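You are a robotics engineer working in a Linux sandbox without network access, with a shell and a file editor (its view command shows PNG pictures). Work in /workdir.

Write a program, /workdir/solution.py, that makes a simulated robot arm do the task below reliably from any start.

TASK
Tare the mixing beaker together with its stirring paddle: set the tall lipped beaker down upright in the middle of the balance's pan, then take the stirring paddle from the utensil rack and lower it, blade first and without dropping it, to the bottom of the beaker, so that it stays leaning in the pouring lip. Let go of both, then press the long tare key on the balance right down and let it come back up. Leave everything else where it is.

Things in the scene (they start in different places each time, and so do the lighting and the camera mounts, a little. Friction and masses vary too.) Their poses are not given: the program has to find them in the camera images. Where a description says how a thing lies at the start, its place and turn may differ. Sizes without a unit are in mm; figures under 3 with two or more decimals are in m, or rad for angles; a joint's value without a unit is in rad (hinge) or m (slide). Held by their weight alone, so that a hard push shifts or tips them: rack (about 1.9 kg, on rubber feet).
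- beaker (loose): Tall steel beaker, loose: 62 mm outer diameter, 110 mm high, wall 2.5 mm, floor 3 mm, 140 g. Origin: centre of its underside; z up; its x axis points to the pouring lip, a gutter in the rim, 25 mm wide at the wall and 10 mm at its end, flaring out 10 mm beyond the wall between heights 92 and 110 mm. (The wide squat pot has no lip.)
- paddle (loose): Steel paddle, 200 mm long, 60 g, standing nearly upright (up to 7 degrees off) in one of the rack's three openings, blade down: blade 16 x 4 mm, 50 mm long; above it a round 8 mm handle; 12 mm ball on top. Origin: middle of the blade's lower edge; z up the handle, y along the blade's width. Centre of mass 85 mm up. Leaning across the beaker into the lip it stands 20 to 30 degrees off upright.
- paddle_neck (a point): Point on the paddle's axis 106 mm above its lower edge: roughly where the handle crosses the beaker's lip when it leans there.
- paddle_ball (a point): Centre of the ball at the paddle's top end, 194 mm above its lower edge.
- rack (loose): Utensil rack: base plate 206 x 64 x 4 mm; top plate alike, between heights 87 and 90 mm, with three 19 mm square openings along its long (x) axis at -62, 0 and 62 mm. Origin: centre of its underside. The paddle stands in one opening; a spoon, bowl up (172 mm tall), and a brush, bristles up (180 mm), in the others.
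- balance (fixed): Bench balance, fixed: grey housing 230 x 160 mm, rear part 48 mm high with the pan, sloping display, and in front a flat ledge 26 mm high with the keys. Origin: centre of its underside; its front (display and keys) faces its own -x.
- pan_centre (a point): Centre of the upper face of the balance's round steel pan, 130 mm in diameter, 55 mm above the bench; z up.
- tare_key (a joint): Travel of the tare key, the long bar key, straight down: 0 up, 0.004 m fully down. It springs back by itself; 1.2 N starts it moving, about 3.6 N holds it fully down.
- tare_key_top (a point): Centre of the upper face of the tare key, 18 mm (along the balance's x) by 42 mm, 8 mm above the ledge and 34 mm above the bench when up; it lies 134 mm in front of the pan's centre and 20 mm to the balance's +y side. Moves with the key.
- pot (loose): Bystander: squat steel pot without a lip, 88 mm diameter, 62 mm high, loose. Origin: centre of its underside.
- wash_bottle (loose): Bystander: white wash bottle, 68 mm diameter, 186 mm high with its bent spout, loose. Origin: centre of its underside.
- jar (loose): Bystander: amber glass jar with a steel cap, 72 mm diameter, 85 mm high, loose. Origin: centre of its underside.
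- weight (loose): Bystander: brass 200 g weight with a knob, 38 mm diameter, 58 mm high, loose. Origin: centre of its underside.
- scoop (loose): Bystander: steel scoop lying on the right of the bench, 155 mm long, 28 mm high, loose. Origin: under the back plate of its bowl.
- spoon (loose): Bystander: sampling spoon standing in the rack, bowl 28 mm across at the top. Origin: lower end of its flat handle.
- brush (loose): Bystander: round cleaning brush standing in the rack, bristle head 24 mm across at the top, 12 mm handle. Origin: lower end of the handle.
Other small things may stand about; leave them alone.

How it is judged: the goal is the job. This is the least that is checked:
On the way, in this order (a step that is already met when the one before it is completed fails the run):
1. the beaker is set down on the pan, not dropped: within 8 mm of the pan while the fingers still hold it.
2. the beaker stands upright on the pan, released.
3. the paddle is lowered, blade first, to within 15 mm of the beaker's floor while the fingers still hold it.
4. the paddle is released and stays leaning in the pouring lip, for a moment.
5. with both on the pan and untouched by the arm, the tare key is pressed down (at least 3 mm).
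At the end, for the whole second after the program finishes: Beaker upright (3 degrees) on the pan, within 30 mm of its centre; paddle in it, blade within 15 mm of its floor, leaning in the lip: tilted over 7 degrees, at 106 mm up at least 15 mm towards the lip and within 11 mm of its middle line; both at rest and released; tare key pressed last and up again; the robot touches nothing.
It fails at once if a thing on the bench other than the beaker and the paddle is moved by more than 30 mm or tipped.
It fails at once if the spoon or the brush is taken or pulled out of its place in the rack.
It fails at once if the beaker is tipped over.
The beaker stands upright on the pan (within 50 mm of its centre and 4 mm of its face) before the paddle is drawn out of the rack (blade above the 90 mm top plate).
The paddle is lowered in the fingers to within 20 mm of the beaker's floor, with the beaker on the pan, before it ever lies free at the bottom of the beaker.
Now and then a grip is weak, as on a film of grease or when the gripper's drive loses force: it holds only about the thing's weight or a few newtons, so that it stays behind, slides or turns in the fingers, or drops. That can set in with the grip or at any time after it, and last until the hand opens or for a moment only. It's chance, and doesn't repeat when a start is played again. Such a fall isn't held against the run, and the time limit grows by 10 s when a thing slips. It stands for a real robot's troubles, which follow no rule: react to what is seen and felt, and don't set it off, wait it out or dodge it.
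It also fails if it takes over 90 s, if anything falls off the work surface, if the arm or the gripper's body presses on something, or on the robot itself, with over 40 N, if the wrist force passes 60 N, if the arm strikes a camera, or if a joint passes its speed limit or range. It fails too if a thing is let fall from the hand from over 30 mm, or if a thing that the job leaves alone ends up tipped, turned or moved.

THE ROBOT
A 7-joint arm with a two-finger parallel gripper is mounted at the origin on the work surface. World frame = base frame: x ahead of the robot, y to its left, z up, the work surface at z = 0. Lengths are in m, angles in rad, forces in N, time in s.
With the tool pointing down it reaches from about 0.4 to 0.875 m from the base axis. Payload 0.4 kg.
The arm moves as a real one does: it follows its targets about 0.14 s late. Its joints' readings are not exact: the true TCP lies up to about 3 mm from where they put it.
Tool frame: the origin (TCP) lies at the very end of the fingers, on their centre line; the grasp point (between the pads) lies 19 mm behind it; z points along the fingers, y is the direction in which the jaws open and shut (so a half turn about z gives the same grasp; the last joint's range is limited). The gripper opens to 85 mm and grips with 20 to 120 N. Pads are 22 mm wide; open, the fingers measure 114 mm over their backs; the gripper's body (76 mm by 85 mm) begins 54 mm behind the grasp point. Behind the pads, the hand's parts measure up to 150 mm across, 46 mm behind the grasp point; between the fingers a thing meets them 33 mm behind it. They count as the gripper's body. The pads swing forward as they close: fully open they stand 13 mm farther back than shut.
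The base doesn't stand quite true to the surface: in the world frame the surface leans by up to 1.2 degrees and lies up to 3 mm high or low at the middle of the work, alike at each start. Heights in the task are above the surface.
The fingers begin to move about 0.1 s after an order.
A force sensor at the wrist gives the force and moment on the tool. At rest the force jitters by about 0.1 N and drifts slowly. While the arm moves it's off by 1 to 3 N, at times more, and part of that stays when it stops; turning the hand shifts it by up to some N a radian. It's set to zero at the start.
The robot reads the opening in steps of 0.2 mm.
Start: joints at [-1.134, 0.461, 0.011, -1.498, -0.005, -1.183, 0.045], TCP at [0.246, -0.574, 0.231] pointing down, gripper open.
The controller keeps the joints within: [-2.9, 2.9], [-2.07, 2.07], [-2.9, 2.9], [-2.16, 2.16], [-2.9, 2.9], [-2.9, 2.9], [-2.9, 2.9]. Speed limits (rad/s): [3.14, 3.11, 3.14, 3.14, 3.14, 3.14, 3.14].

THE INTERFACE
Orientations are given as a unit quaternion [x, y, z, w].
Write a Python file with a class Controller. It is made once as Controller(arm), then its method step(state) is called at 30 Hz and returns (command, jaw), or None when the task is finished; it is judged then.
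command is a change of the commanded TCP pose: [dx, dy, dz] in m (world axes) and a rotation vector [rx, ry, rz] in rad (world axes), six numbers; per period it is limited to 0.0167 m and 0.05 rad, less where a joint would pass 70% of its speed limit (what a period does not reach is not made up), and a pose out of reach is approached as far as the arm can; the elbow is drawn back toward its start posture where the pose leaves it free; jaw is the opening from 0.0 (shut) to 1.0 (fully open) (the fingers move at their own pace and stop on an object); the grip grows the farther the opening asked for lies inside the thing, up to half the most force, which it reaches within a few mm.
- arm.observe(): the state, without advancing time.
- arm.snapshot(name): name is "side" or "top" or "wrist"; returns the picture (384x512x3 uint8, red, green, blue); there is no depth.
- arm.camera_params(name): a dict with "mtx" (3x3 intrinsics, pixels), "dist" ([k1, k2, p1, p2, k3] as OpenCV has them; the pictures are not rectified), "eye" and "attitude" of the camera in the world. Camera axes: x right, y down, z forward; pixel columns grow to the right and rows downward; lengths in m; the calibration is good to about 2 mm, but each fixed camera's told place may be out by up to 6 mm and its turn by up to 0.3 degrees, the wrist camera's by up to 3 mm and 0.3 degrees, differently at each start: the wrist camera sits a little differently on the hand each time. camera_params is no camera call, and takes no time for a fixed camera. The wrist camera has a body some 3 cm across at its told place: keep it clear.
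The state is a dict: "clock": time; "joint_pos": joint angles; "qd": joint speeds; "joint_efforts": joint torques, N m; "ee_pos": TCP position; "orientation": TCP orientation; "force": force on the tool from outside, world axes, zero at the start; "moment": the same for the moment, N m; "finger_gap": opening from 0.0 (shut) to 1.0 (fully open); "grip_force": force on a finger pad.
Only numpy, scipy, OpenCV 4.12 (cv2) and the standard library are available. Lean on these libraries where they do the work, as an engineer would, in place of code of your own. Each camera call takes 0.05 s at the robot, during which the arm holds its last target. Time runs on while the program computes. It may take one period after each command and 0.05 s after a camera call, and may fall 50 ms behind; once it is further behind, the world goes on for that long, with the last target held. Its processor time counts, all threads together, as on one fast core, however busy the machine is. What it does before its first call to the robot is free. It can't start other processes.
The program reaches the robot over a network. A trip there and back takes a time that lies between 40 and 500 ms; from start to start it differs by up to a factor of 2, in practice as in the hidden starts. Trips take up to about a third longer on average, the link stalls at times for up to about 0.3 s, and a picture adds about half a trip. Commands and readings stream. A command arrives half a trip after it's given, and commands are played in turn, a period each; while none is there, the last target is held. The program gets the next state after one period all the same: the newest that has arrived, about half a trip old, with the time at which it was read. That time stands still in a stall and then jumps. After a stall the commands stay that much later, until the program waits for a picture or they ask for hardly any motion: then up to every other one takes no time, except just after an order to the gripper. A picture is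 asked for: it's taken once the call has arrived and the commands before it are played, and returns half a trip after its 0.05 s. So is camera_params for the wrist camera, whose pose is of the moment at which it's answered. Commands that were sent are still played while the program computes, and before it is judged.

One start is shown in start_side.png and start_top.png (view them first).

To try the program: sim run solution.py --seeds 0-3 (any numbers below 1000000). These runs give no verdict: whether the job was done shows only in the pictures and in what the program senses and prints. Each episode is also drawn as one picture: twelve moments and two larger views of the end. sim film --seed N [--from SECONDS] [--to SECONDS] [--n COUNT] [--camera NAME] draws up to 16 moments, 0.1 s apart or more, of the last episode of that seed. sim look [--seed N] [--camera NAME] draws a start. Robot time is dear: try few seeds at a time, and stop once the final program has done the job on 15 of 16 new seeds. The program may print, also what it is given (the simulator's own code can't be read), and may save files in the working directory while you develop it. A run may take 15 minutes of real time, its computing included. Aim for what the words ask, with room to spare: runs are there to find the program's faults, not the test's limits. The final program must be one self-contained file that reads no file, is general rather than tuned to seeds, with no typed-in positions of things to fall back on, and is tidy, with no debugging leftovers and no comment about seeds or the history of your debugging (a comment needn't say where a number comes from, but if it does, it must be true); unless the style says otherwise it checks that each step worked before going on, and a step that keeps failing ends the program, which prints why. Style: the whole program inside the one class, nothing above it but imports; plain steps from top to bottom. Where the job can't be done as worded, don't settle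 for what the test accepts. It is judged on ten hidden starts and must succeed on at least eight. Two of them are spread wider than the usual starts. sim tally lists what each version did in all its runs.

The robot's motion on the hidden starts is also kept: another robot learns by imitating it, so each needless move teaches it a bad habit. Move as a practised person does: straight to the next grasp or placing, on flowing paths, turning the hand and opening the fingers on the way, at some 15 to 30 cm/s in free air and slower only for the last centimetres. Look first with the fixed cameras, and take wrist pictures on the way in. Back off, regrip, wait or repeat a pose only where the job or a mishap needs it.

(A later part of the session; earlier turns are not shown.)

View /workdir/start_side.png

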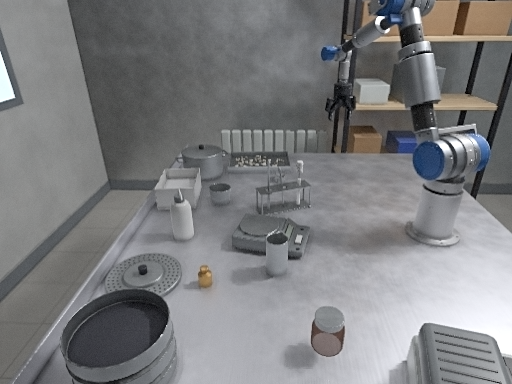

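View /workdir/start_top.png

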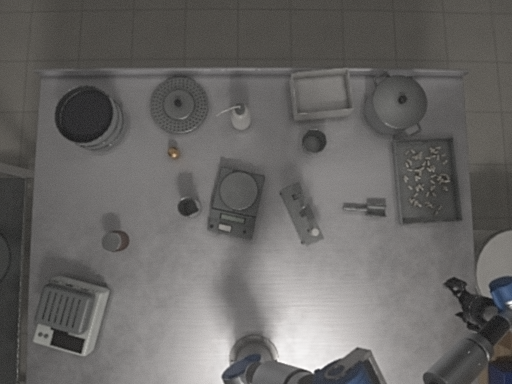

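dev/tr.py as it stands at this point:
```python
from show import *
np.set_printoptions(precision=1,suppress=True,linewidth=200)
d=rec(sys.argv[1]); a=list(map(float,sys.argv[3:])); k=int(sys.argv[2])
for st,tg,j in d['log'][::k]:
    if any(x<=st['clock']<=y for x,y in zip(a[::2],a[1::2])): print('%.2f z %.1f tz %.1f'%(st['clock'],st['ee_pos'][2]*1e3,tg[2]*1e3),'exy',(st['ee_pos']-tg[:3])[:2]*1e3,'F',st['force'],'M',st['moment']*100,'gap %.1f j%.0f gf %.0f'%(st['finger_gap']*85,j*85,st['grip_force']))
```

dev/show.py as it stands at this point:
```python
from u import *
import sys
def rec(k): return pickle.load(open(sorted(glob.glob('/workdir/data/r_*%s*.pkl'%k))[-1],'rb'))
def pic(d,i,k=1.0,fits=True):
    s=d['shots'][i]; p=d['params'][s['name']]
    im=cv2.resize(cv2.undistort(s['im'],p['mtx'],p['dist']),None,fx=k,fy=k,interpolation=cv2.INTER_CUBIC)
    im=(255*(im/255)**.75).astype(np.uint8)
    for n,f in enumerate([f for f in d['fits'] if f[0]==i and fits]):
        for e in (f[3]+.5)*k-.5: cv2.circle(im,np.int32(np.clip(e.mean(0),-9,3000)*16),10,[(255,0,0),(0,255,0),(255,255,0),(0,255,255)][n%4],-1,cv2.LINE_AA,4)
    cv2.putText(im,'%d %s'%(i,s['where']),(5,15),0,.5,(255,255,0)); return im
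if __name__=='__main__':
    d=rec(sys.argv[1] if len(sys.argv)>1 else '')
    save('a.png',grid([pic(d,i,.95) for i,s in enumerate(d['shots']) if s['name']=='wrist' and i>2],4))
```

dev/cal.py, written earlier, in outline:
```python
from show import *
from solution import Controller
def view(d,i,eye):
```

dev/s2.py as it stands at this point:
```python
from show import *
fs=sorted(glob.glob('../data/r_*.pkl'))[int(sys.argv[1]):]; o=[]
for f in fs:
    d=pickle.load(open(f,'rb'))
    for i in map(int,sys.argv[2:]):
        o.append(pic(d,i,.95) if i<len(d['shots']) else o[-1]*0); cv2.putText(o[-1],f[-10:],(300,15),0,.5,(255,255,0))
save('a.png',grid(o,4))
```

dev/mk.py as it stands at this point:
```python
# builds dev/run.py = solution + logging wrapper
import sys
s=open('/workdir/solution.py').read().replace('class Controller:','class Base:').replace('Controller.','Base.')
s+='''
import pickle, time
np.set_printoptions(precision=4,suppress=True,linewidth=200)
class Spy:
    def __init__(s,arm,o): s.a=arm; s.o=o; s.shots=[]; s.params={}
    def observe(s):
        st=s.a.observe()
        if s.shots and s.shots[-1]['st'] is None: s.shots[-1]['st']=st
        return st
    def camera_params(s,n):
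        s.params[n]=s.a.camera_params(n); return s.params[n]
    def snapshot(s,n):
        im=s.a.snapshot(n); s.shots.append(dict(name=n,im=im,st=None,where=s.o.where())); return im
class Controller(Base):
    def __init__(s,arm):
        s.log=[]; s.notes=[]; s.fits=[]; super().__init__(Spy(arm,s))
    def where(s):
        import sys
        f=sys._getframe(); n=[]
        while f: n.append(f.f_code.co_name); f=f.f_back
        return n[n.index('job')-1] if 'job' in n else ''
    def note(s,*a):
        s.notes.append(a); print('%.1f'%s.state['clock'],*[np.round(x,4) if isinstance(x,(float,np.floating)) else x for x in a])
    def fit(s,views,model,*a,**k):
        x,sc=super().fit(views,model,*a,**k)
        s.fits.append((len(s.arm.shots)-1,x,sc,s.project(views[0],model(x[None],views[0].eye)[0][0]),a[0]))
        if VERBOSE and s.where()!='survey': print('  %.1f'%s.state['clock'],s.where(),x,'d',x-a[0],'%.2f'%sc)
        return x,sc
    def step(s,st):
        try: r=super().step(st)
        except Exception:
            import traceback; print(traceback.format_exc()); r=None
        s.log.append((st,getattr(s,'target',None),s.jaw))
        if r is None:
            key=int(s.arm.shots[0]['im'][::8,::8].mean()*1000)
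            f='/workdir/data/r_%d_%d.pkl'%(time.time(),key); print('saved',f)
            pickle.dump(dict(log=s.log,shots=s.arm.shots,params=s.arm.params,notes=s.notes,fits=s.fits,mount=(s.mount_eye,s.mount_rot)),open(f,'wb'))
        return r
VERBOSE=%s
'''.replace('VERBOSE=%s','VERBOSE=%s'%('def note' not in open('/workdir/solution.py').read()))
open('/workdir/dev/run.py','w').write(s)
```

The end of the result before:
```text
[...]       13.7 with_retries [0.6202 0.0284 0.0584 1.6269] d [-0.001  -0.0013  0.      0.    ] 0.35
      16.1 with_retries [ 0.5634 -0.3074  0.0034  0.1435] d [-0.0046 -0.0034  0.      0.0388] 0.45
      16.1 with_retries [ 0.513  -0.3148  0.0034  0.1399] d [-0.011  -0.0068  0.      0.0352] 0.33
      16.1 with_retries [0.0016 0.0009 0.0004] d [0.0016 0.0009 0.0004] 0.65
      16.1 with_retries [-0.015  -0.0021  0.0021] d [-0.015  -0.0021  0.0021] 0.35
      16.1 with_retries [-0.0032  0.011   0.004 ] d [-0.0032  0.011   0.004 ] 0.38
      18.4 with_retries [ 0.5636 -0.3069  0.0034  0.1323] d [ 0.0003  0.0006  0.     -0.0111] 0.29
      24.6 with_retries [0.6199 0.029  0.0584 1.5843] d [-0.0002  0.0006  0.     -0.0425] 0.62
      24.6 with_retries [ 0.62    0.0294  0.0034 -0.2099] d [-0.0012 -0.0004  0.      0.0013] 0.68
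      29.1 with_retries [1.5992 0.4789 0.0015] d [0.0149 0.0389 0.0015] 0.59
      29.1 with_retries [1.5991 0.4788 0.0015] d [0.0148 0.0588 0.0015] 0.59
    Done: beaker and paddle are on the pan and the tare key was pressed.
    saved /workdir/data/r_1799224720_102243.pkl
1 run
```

```bash
cd /workdir/dev; sed -i "s/return n\[n.index('job')-1\] if 'job' in n else ''/return n[n.index('job')-1-('with_retries' in n)] if 'job' in n else ''/" mk.py; python tr.py 90942 2 7.2 9.6 | cut -c1-120; cat > s3.py <<'E'
from show import *
fs=sorted(glob.glob('../data/r_*.pkl'))[int(sys.argv[1]):]; o=[]
for f in fs:
    d=pickle.load(open(f,'rb'))
    for i in map(int,sys.argv[2:]):
        o.append(pic(d,i%len(d['shots']),.93,i!=-1)); cv2.putText(o[-1],f[-10:],(300,15),0,.5,(255,255,0))
save('a.png',grid(o,4))
E
python s3.py 7 -6 -4 -2 -1
cat > sp.py <<'E'
from show import *
o=[]
for f in sorted(glob.glob('../data/r_*.pkl'))[int(sys.argv[1]):]:
    L=pickle.load(open(f,'rb'))['log']; t=np.array([s['clock'] for s,_,_ in L]); p=np.array([s['ee_pos'] for s,_,_ in L]); t,i=np.unique(t,return_index=True); p=p[i]
    v=np.linalg.norm(p[2:]-p[:-2],axis=1)/(t[2:]-t[:-2]); im=np.full((160,1900,3),255,np.uint8)
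    for k in range(40): cv2.line(im,(k*48,0),(k*48,160),(220,220,220)); cv2.putText(im,str(k),(k*48,10),0,.35,(0,0,0))
    P=lambda x,y,c: cv2.polylines(im,[np.int32(np.c_[x*48,155-y])],False,c,1,cv2.LINE_AA)
    P(t[1:-1],v*350,(0,0,255)); P(t,p[:,2]*350,(0,160,0)); P(t,np.array([L[j][0]['grip_force'] for j in i]),(255,0,0)); P(t,np.array([np.abs(L[j][0]['qd']).max() for j in i])*70,(200,150,0)); cv2.putText(im,f[-10:],(5,30),0,.4,(0,0,0)); o.append(im)
save('b.png',np.vstack(o))
E
python sp.py 7
```

View /workdir/pics/a.png

View /workdir/pics/b.png

```text
7.22 z 105.1 tz 83.5 exy [1.  1.5] F [ 0.4 -1.2 -0. ] M [1.  0.6 1.3] gap 84.9 j85 gf 0
7.29 z 97.5 tz 83.4 exy [0.7 1. ] F [-0.1 -0.9 -0.5] M [1.  0.5 1.6] gap 84.9 j85 gf 0
7.36 z 91.2 tz 83.4 exy [0.3 0.5] F [-0.1 -0.6 -0.2] M [1.4 0.1 1.1] gap 84.9 j45 gf 0
7.42 z 86.9 tz 83.4 exy [0.2 0. ] F [-0.2 -0.4 -0.4] M [1.2 0.6 1.6] gap 84.9 j45 gf 0
7.49 z 84.8 tz 83.4 exy [ 0.4 -0.3] F [ 0.  -0.3  0. ] M [ 0.4 -0.1  1.5] gap 84.9 j45 gf 0
7.56 z 84.1 tz 83.4 exy [ 0.2 -0.4] F [-0.2 -0.4  0. ] M [ 1.2 -0.4  1.8] gap 84.5 j45 gf 0
7.62 z 83.9 tz 83.4 exy [-0.1 -0.5] F [-0.2 -0.4  0.2] M [ 0.9 -0.5  1.2] gap 76.2 j45 gf 0
7.69 z 83.8 tz 83.4 exy [-0.4 -0.7] F [-0.  -0.6  0.1] M [1.6 0.4 1.4] gap 67.1 j45 gf 0
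7.76 z 84.1 tz 83.5 exy [-0.3 -0.6] F [-0.8 -0.6 12.2] M [-23.7  49.3   0.2] gap 60.6 j45 gf 64
7.83 z 84.2 tz 84.7 exy [-0.4 -0.7] F [0.6 0.2 4.7] M [ 8.5 -7.4  2.4] gap 60.6 j45 gf 64
7.89 z 84.2 tz 88.8 exy [-0.4 -0.7] F [0.9 0.3 4. ] M [ 12.6 -16.5   2.1] gap 60.6 j45 gf 64
7.96 z 84.2 tz 96.7 exy [-0.3 -0.6] F [ 0.5 -0.4  4.9] M [-4.1 -4.5  4.4] gap 60.6 j45 gf 64
8.03 z 83.9 tz 107.5 exy [-0.5 -0.7] F [-0.1 -0.9 -0.1] M [-5.6  5.8  2.9] gap 61.3 j45 gf 21
8.09 z 84.0 tz 119.4 exy [-1.2 -1. ] F [ 0.3 -0.  -0.5] M [ 5.  -7.8  0.9] gap 61.5 j45 gf 5
8.16 z 85.1 tz 131.4 exy [-1.9 -1.4] F [ 0.1  0.4 -1.2] M [  7.2 -10.    0.5] gap 61.5 j45 gf 4
8.22 z 89.4 tz 143.4 exy [-2.5 -1.7] F [-0.7  0.  -1.4] M [  9.2 -12.    1.1] gap 61.8 j45 gf 4
8.29 z 98.6 tz 154.8 exy [-2.8 -1. ] F [-0.6 -0.3 -0.5] M [1.  0.4 1.5] gap 61.5 j45 gf 2
8.36 z 110.7 tz 164.1 exy [-4.2  2.6] F [-0.8 -0.2  0.5] M [0.5 0.7 1.1] gap 61.1 j45 gf 0
8.43 z 123.3 tz 164.1 exy [-3.5  3. ] F [-0.4 -0.5  0.1] M [ 1.8 -0.8  1. ] gap 51.5 j85 gf 0
8.49 z 135.6 tz 164.1 exy [-3.2  3.2] F [ 0.3 -0.6  0.1] M [ 2.2 -1.4  1. ] gap 45.0 j85 gf 0
8.56 z 147.2 tz 164.1 exy [-2.7  2.8] F [-0.4 -0.6  0. ] M [-0.2 -0.7  1.3] gap 45.0 j85 gf 0
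8.62 z 156.5 tz 164.1 exy [-1.9  2.6] F [-0.3 -0.2  1.6] M [ 2.6 -0.6  2.2] gap 45.5 j85 gf 0
8.69 z 161.4 tz 164.1 exy [-1.1  2. ] F [-0.3 -0.2  0.9] M [ 1.8 -1.1  1.3] gap 54.4 j85 gf 0
8.76 z 162.8 tz 164.1 exy [-0.6  0.7] F [-0.3 -0.4 -0.1] M [ 1.6 -1.4  1.1] gap 64.0 j85 gf 0
8.82 z 163.1 tz 164.1 exy [-0.2 -0.5] F [-0.2 -0.5 -0.4] M [-0.2 -1.5  1.6] gap 73.4 j85 gf 0
8.89 z 163.3 tz 165.2 exy [ 0.1 -1.1] F [-0.4 -0.4 -0.2] M [-0.2 -1.4  1.3] gap 82.0 j85 gf 0
8.97 z 163.7 tz 168.5 exy [ 0.2 -1. ] F [-0.3 -0.4 -0.1] M [ 1.  -0.9  1.6] gap 84.9 j85 gf 0
9.03 z 164.0 tz 175.2 exy [ 0.1 -0.8] F [-0.1 -0.4  0. ] M [ 1.  -0.1  1.9] gap 84.9 j85 gf 0
9.09 z 164.3 tz 184.1 exy [ 0.  -0.6] F [-0.  -0.5  0. ] M [ 1.1 -0.2  1.7] gap 84.9 j85 gf 0
9.16 z 164.9 tz 194.1 exy [-0.2 -0.5] F [ 0.1 -0.3 -0.3] M [ 1.7 -0.4  1.6] gap 84.9 j85 gf 0
9.22 z 167.2 tz 203.8 exy [-0.5 -0.6] F [-0.1 -0.6 -1. ] M [ 1.4 -0.9  1.5] gap 84.9 j85 gf 0
9.29 z 172.5 tz 211.1 exy [-0.3 -0.9] F [ 0.  -0.6 -1.3] M [ 1.9 -0.8  1.9] gap 84.9 j85 gf 0
9.36 z 180.6 tz 213.2 exy [ 0.7 -1.3] F [-0.3 -0.7 -0.4] M [ 0.3 -0.7  1.1] gap 84.9 j85 gf 0
9.43 z 190.5 tz 210.0 exy [ 2.2 -1.9] F [-0.5 -1.3 -0.1] M [ 0.9 -1.   1.6] gap 84.9 j85 gf 0
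9.49 z 200.6 tz 205.9 exy [ 3.5 -2.3] F [-0.3 -1.6  0.1] M [ 0.7 -0.8  1.2] gap 84.9 j85 gf 0
9.56 z 208.8 tz 203.8 exy [ 4.  -2.2] F [-0.4 -0.2  0.6] M [-0.1 -1.   1.2] gap 84.9 j85 gf 0
```

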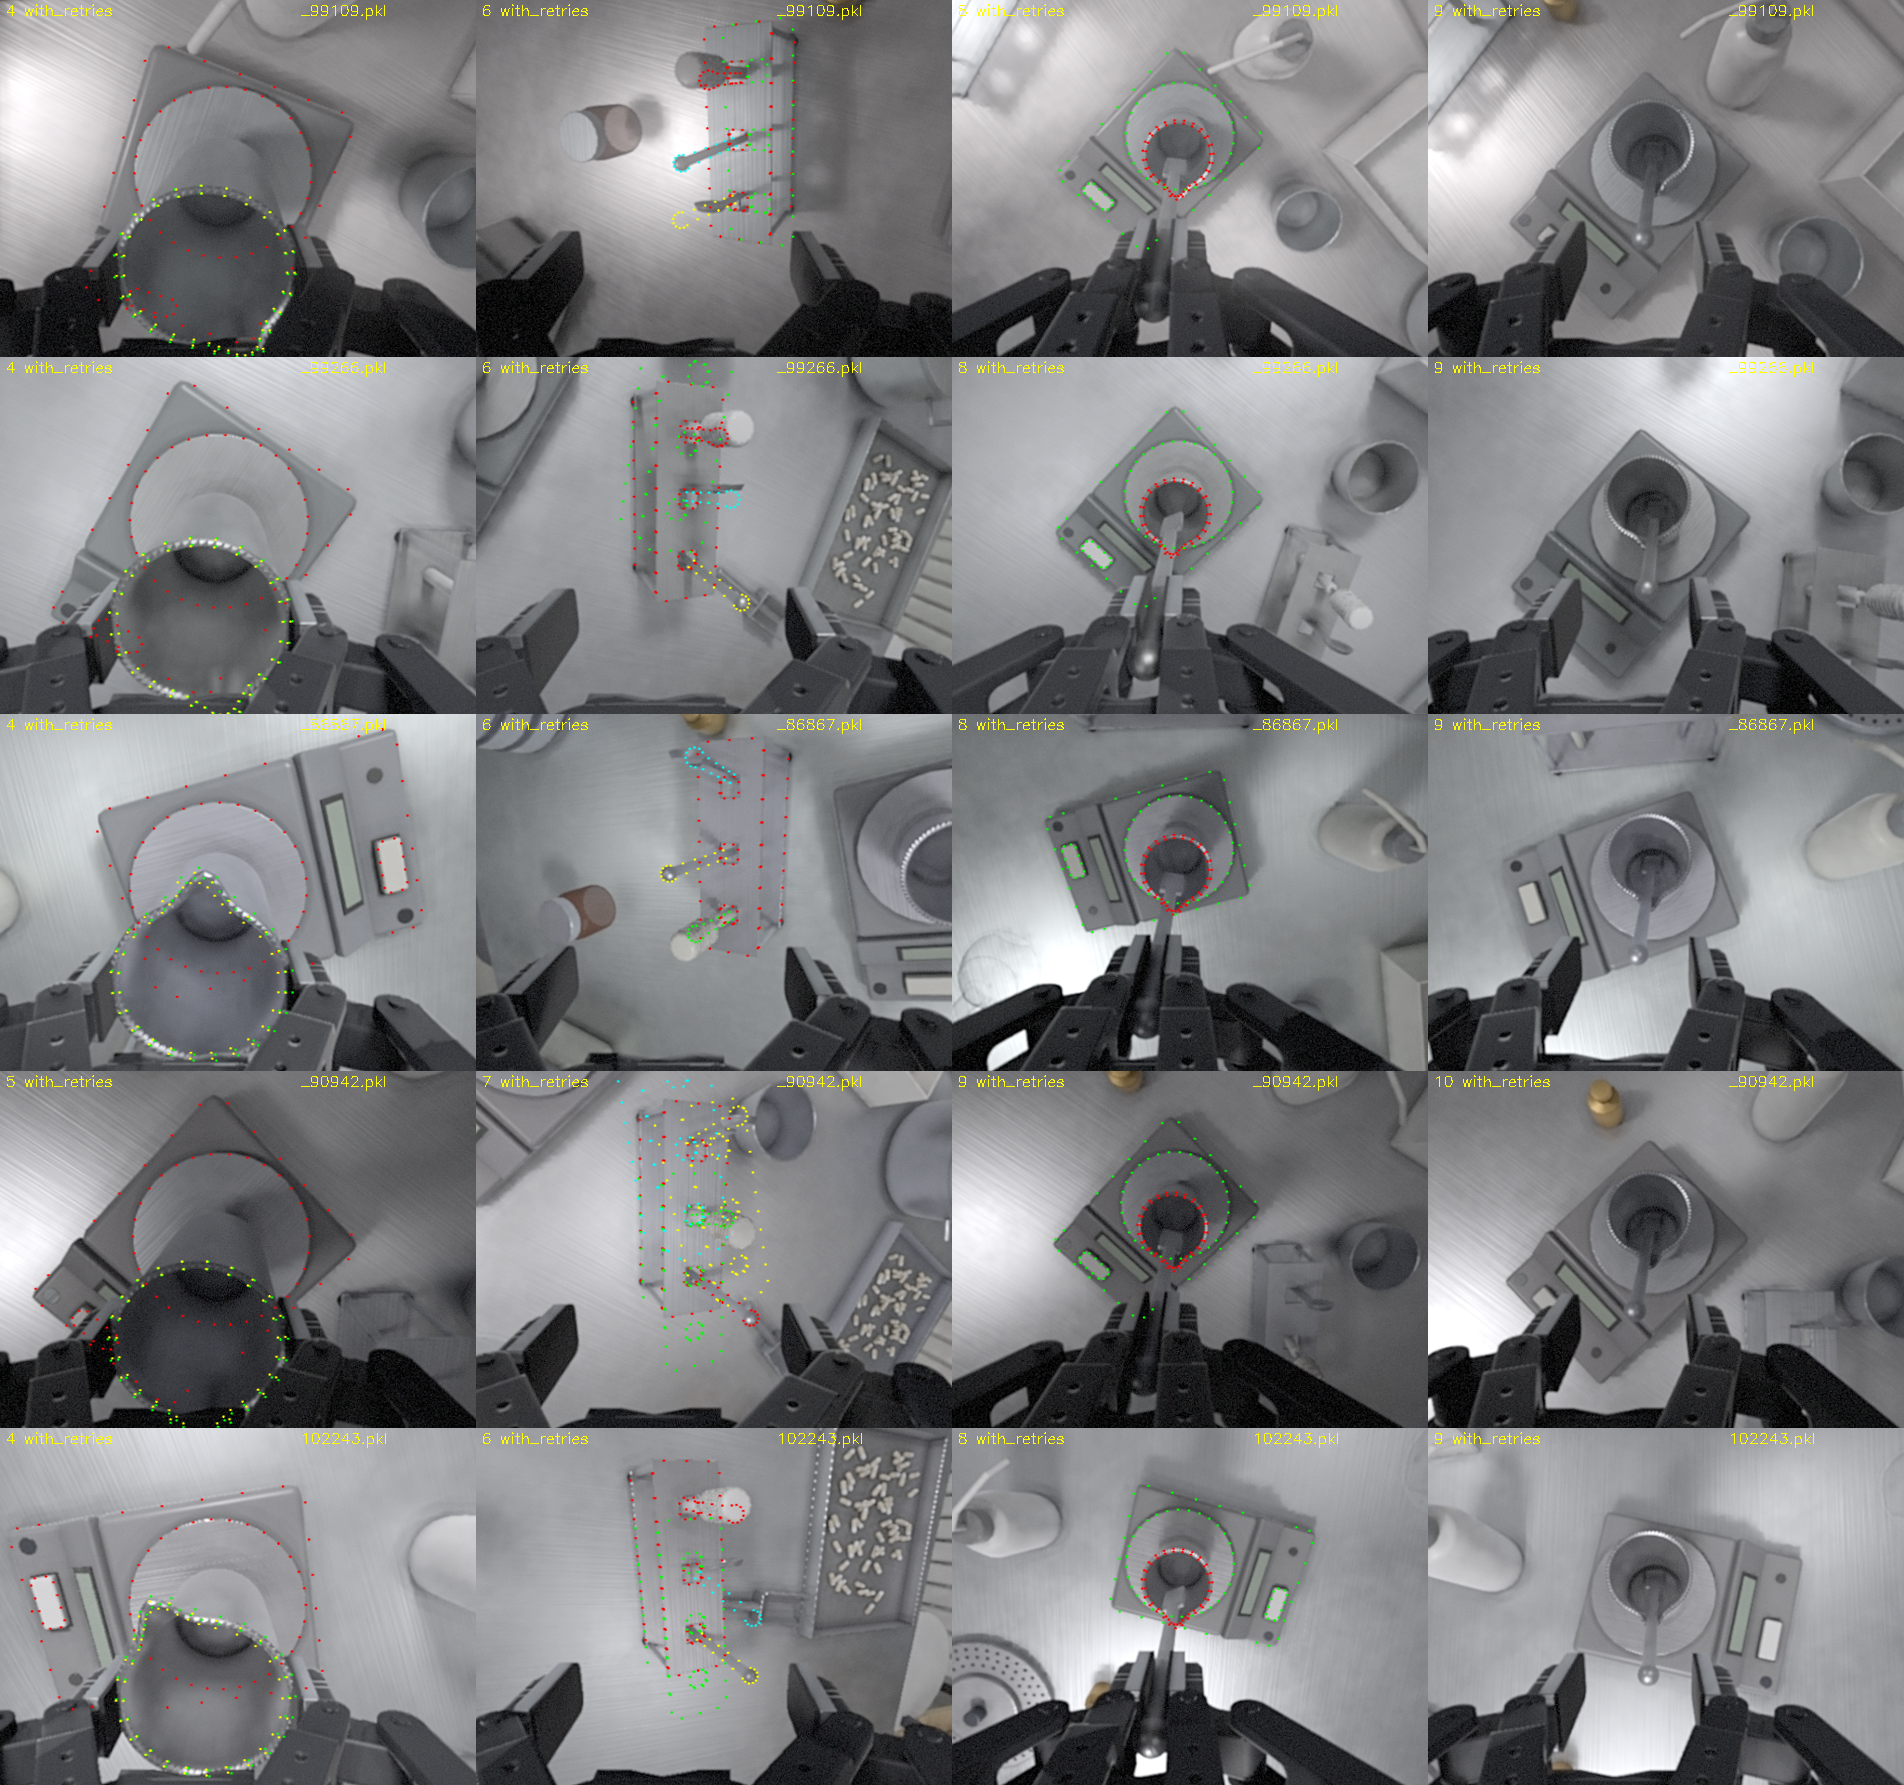

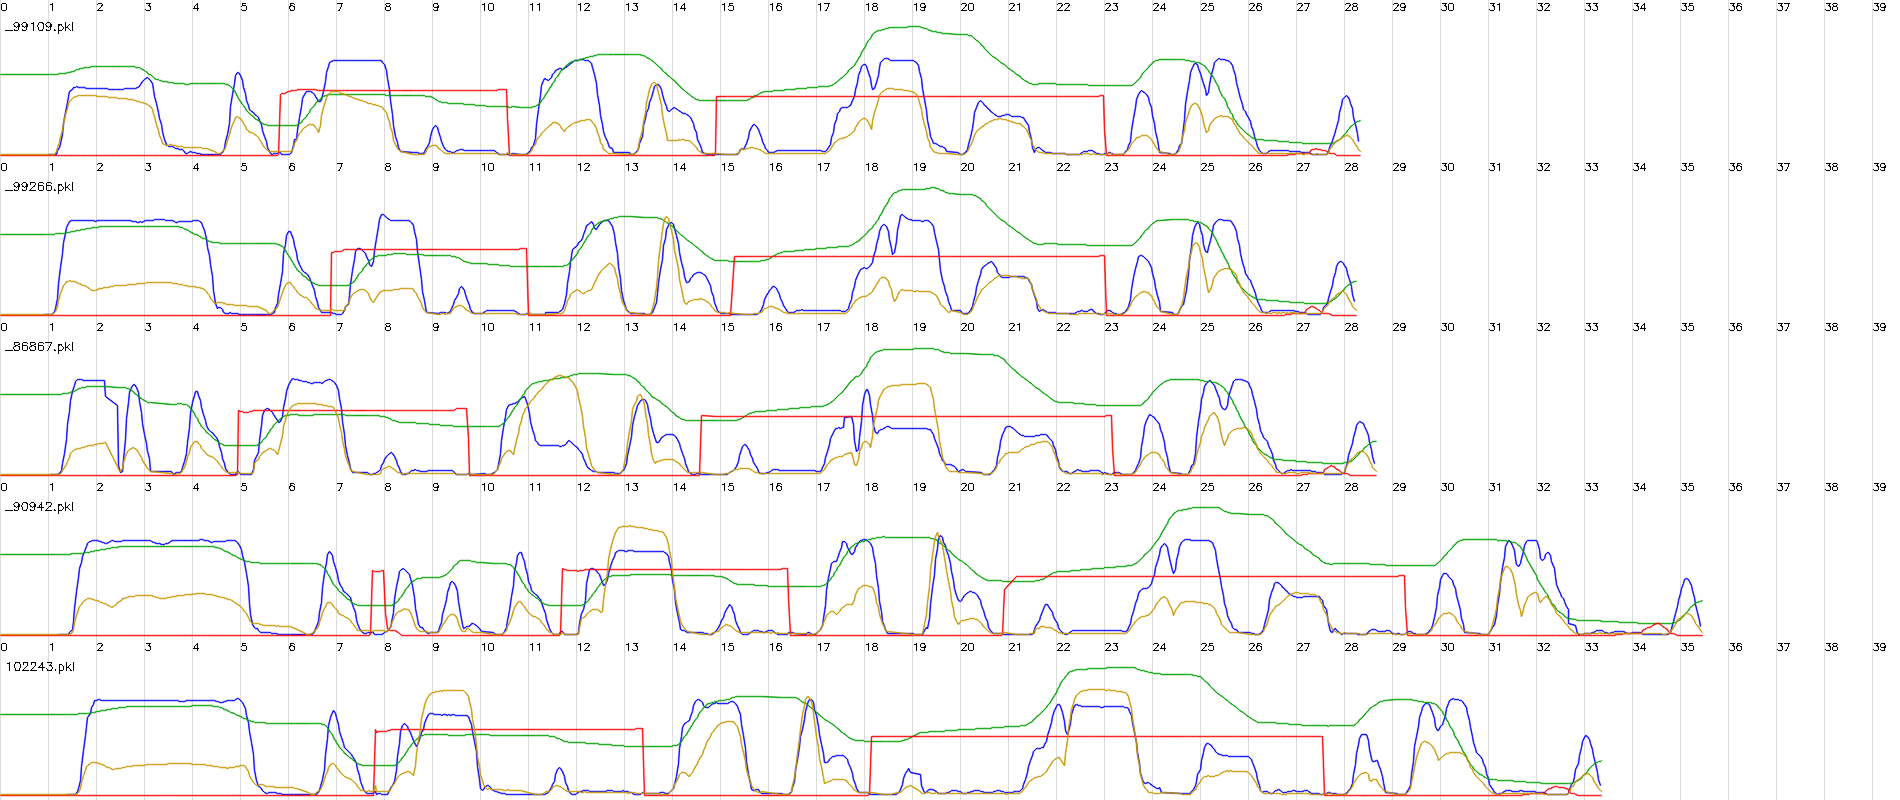

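```bash
cd /workdir/dev; cat > t8.py <<'E'
from cal import *
np.set_printoptions(precision=2,suppress=True,linewidth=250,legacy='1.25')
eyes=pickle.load(open('eyes.pkl','rb')); B=C.BENCH
for n,d in enumerate(D):
    eye=eyes[n] if n<7 else d['mount'][0]
    f=[f for f in d['fits'] if len(f[1])==(4 if n<7 else 3) and abs(f[1]).max()<.03 and f[0]>3][0]; i=f[0]
    g=max((f for f in d['fits'] if f[0]==i and f[1][0]>.2),key=lambda f:f[2])[1]; g=np.r_[g[:2],B,g[3]]
    v=view(d,i,eye); rack,_=C.fit_rack(v,g,.006,.03); rows=[]
    fv=[C.make_view(d['shots'][k]['im'],q,q['eye'],R.from_quat(q['attitude']).as_matrix()) for k,q in enumerate((d['params']['top'],d['params']['side']))]
    for sl in C.SLOTS:
        C.rack=rack; m=C.standing_paddle(sl); r=[]
        for sp,c in (([.004,.004,.004],300),([.024,.024,.006],2500)):
            l,s=C.fit([v],m,np.zeros(3),sp,c); a,al=C.slopes(v,C.project(v,m(l[None],v.eye)[0])); c=(a/(abs(a)+2*abs(al)+3))[0]
            r+=[s,min(abs(c[:5]).mean(),abs(c[5:14]).mean(),abs(c[14:]).mean()),abs(c[5:14].mean()),np.linalg.norm(l[:2])*100]
        rows.append(r)
    rows=np.array(rows); rows=rows[np.argsort(-rows[:,0])]; print(*rows)
E
OMP_NUM_THREADS=1 python t8.py
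```

```text
[0.57 0.41 0.61 0.11 0.57 0.41 0.61 0.11] [0.23 0.17 0.13 0.44 0.37 0.33 0.17 2.96] [0.15 0.12 0.07 0.48 0.21 0.17 0.13 2.65]
[0.62 0.44 0.77 0.17 0.62 0.44 0.77 0.17] [0.36 0.17 0.19 0.32 0.35 0.26 0.16 1.49] [0.24 0.14 0.05 0.38 0.37 0.29 0.36 0.97]
[0.5  0.37 0.62 0.12 0.5  0.37 0.62 0.12] [0.36 0.17 0.32 0.6  0.4  0.24 0.15 2.6 ] [0.26 0.18 0.27 0.09 0.42 0.33 0.49 2.46]
[0.53 0.37 0.69 0.05 0.53 0.37 0.69 0.06] [0.28 0.12 0.06 0.3  0.4  0.26 0.17 1.4 ] [0.12 0.09 0.02 0.56 0.26 0.09 0.17 2.49]
[0.57 0.41 0.69 0.18 0.57 0.41 0.69 0.17] [0.36 0.31 0.26 0.55 0.4  0.34 0.34 2.36] [0.27 0.16 0.3  0.46 0.31 0.15 0.46 1.03]
[0.6  0.59 0.42 0.26 0.6  0.58 0.42 0.26] [0.3  0.27 0.17 0.54 0.45 0.39 0.33 3.03] [0.26 0.19 0.16 0.08 0.47 0.29 0.19 2.95]
[0.58 0.46 0.49 0.02 0.58 0.46 0.49 0.02] [0.36 0.33 0.29 0.53 0.4  0.32 0.22 2.28] [0.14 0.1  0.04 0.28 0.3  0.15 0.33 2.83]
[0.81 0.76 0.86 0.12 0.81 0.76 0.87 0.11] [0.33 0.22 0.11 0.4  0.38 0.27 0.08 1.86] [0.25 0.21 0.23 0.41 0.38 0.27 0.33 2.4 ]
[0.51 0.46 0.08 0.14 0.48 0.45 0.07 0.93] [0.34 0.28 0.27 0.46 0.42 0.33 0.46 2.39] [0.13 0.07 0.02 0.3  0.29 0.07 0.24 2.07]
[0.65 0.48 0.83 0.21 0.65 0.48 0.82 0.21] [0.27 0.09 0.04 0.38 0.38 0.31 0.25 3.02] [0.2  0.17 0.03 0.58 0.44 0.39 0.04 2.76]
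[0.36 0.3  0.04 0.52 0.37 0.31 0.04 0.51] [0.29 0.19 0.04 0.41 0.35 0.35 0.17 2.71] [0.28 0.2  0.18 0.46 0.4  0.35 0.34 2.85]
[0.64 0.48 0.76 0.18 0.65 0.49 0.77 0.18] [0.33 0.2  0.47 0.28 0.36 0.24 0.16 1.5 ] [0.26 0.17 0.25 0.42 0.38 0.34 0.31 1.15]
```

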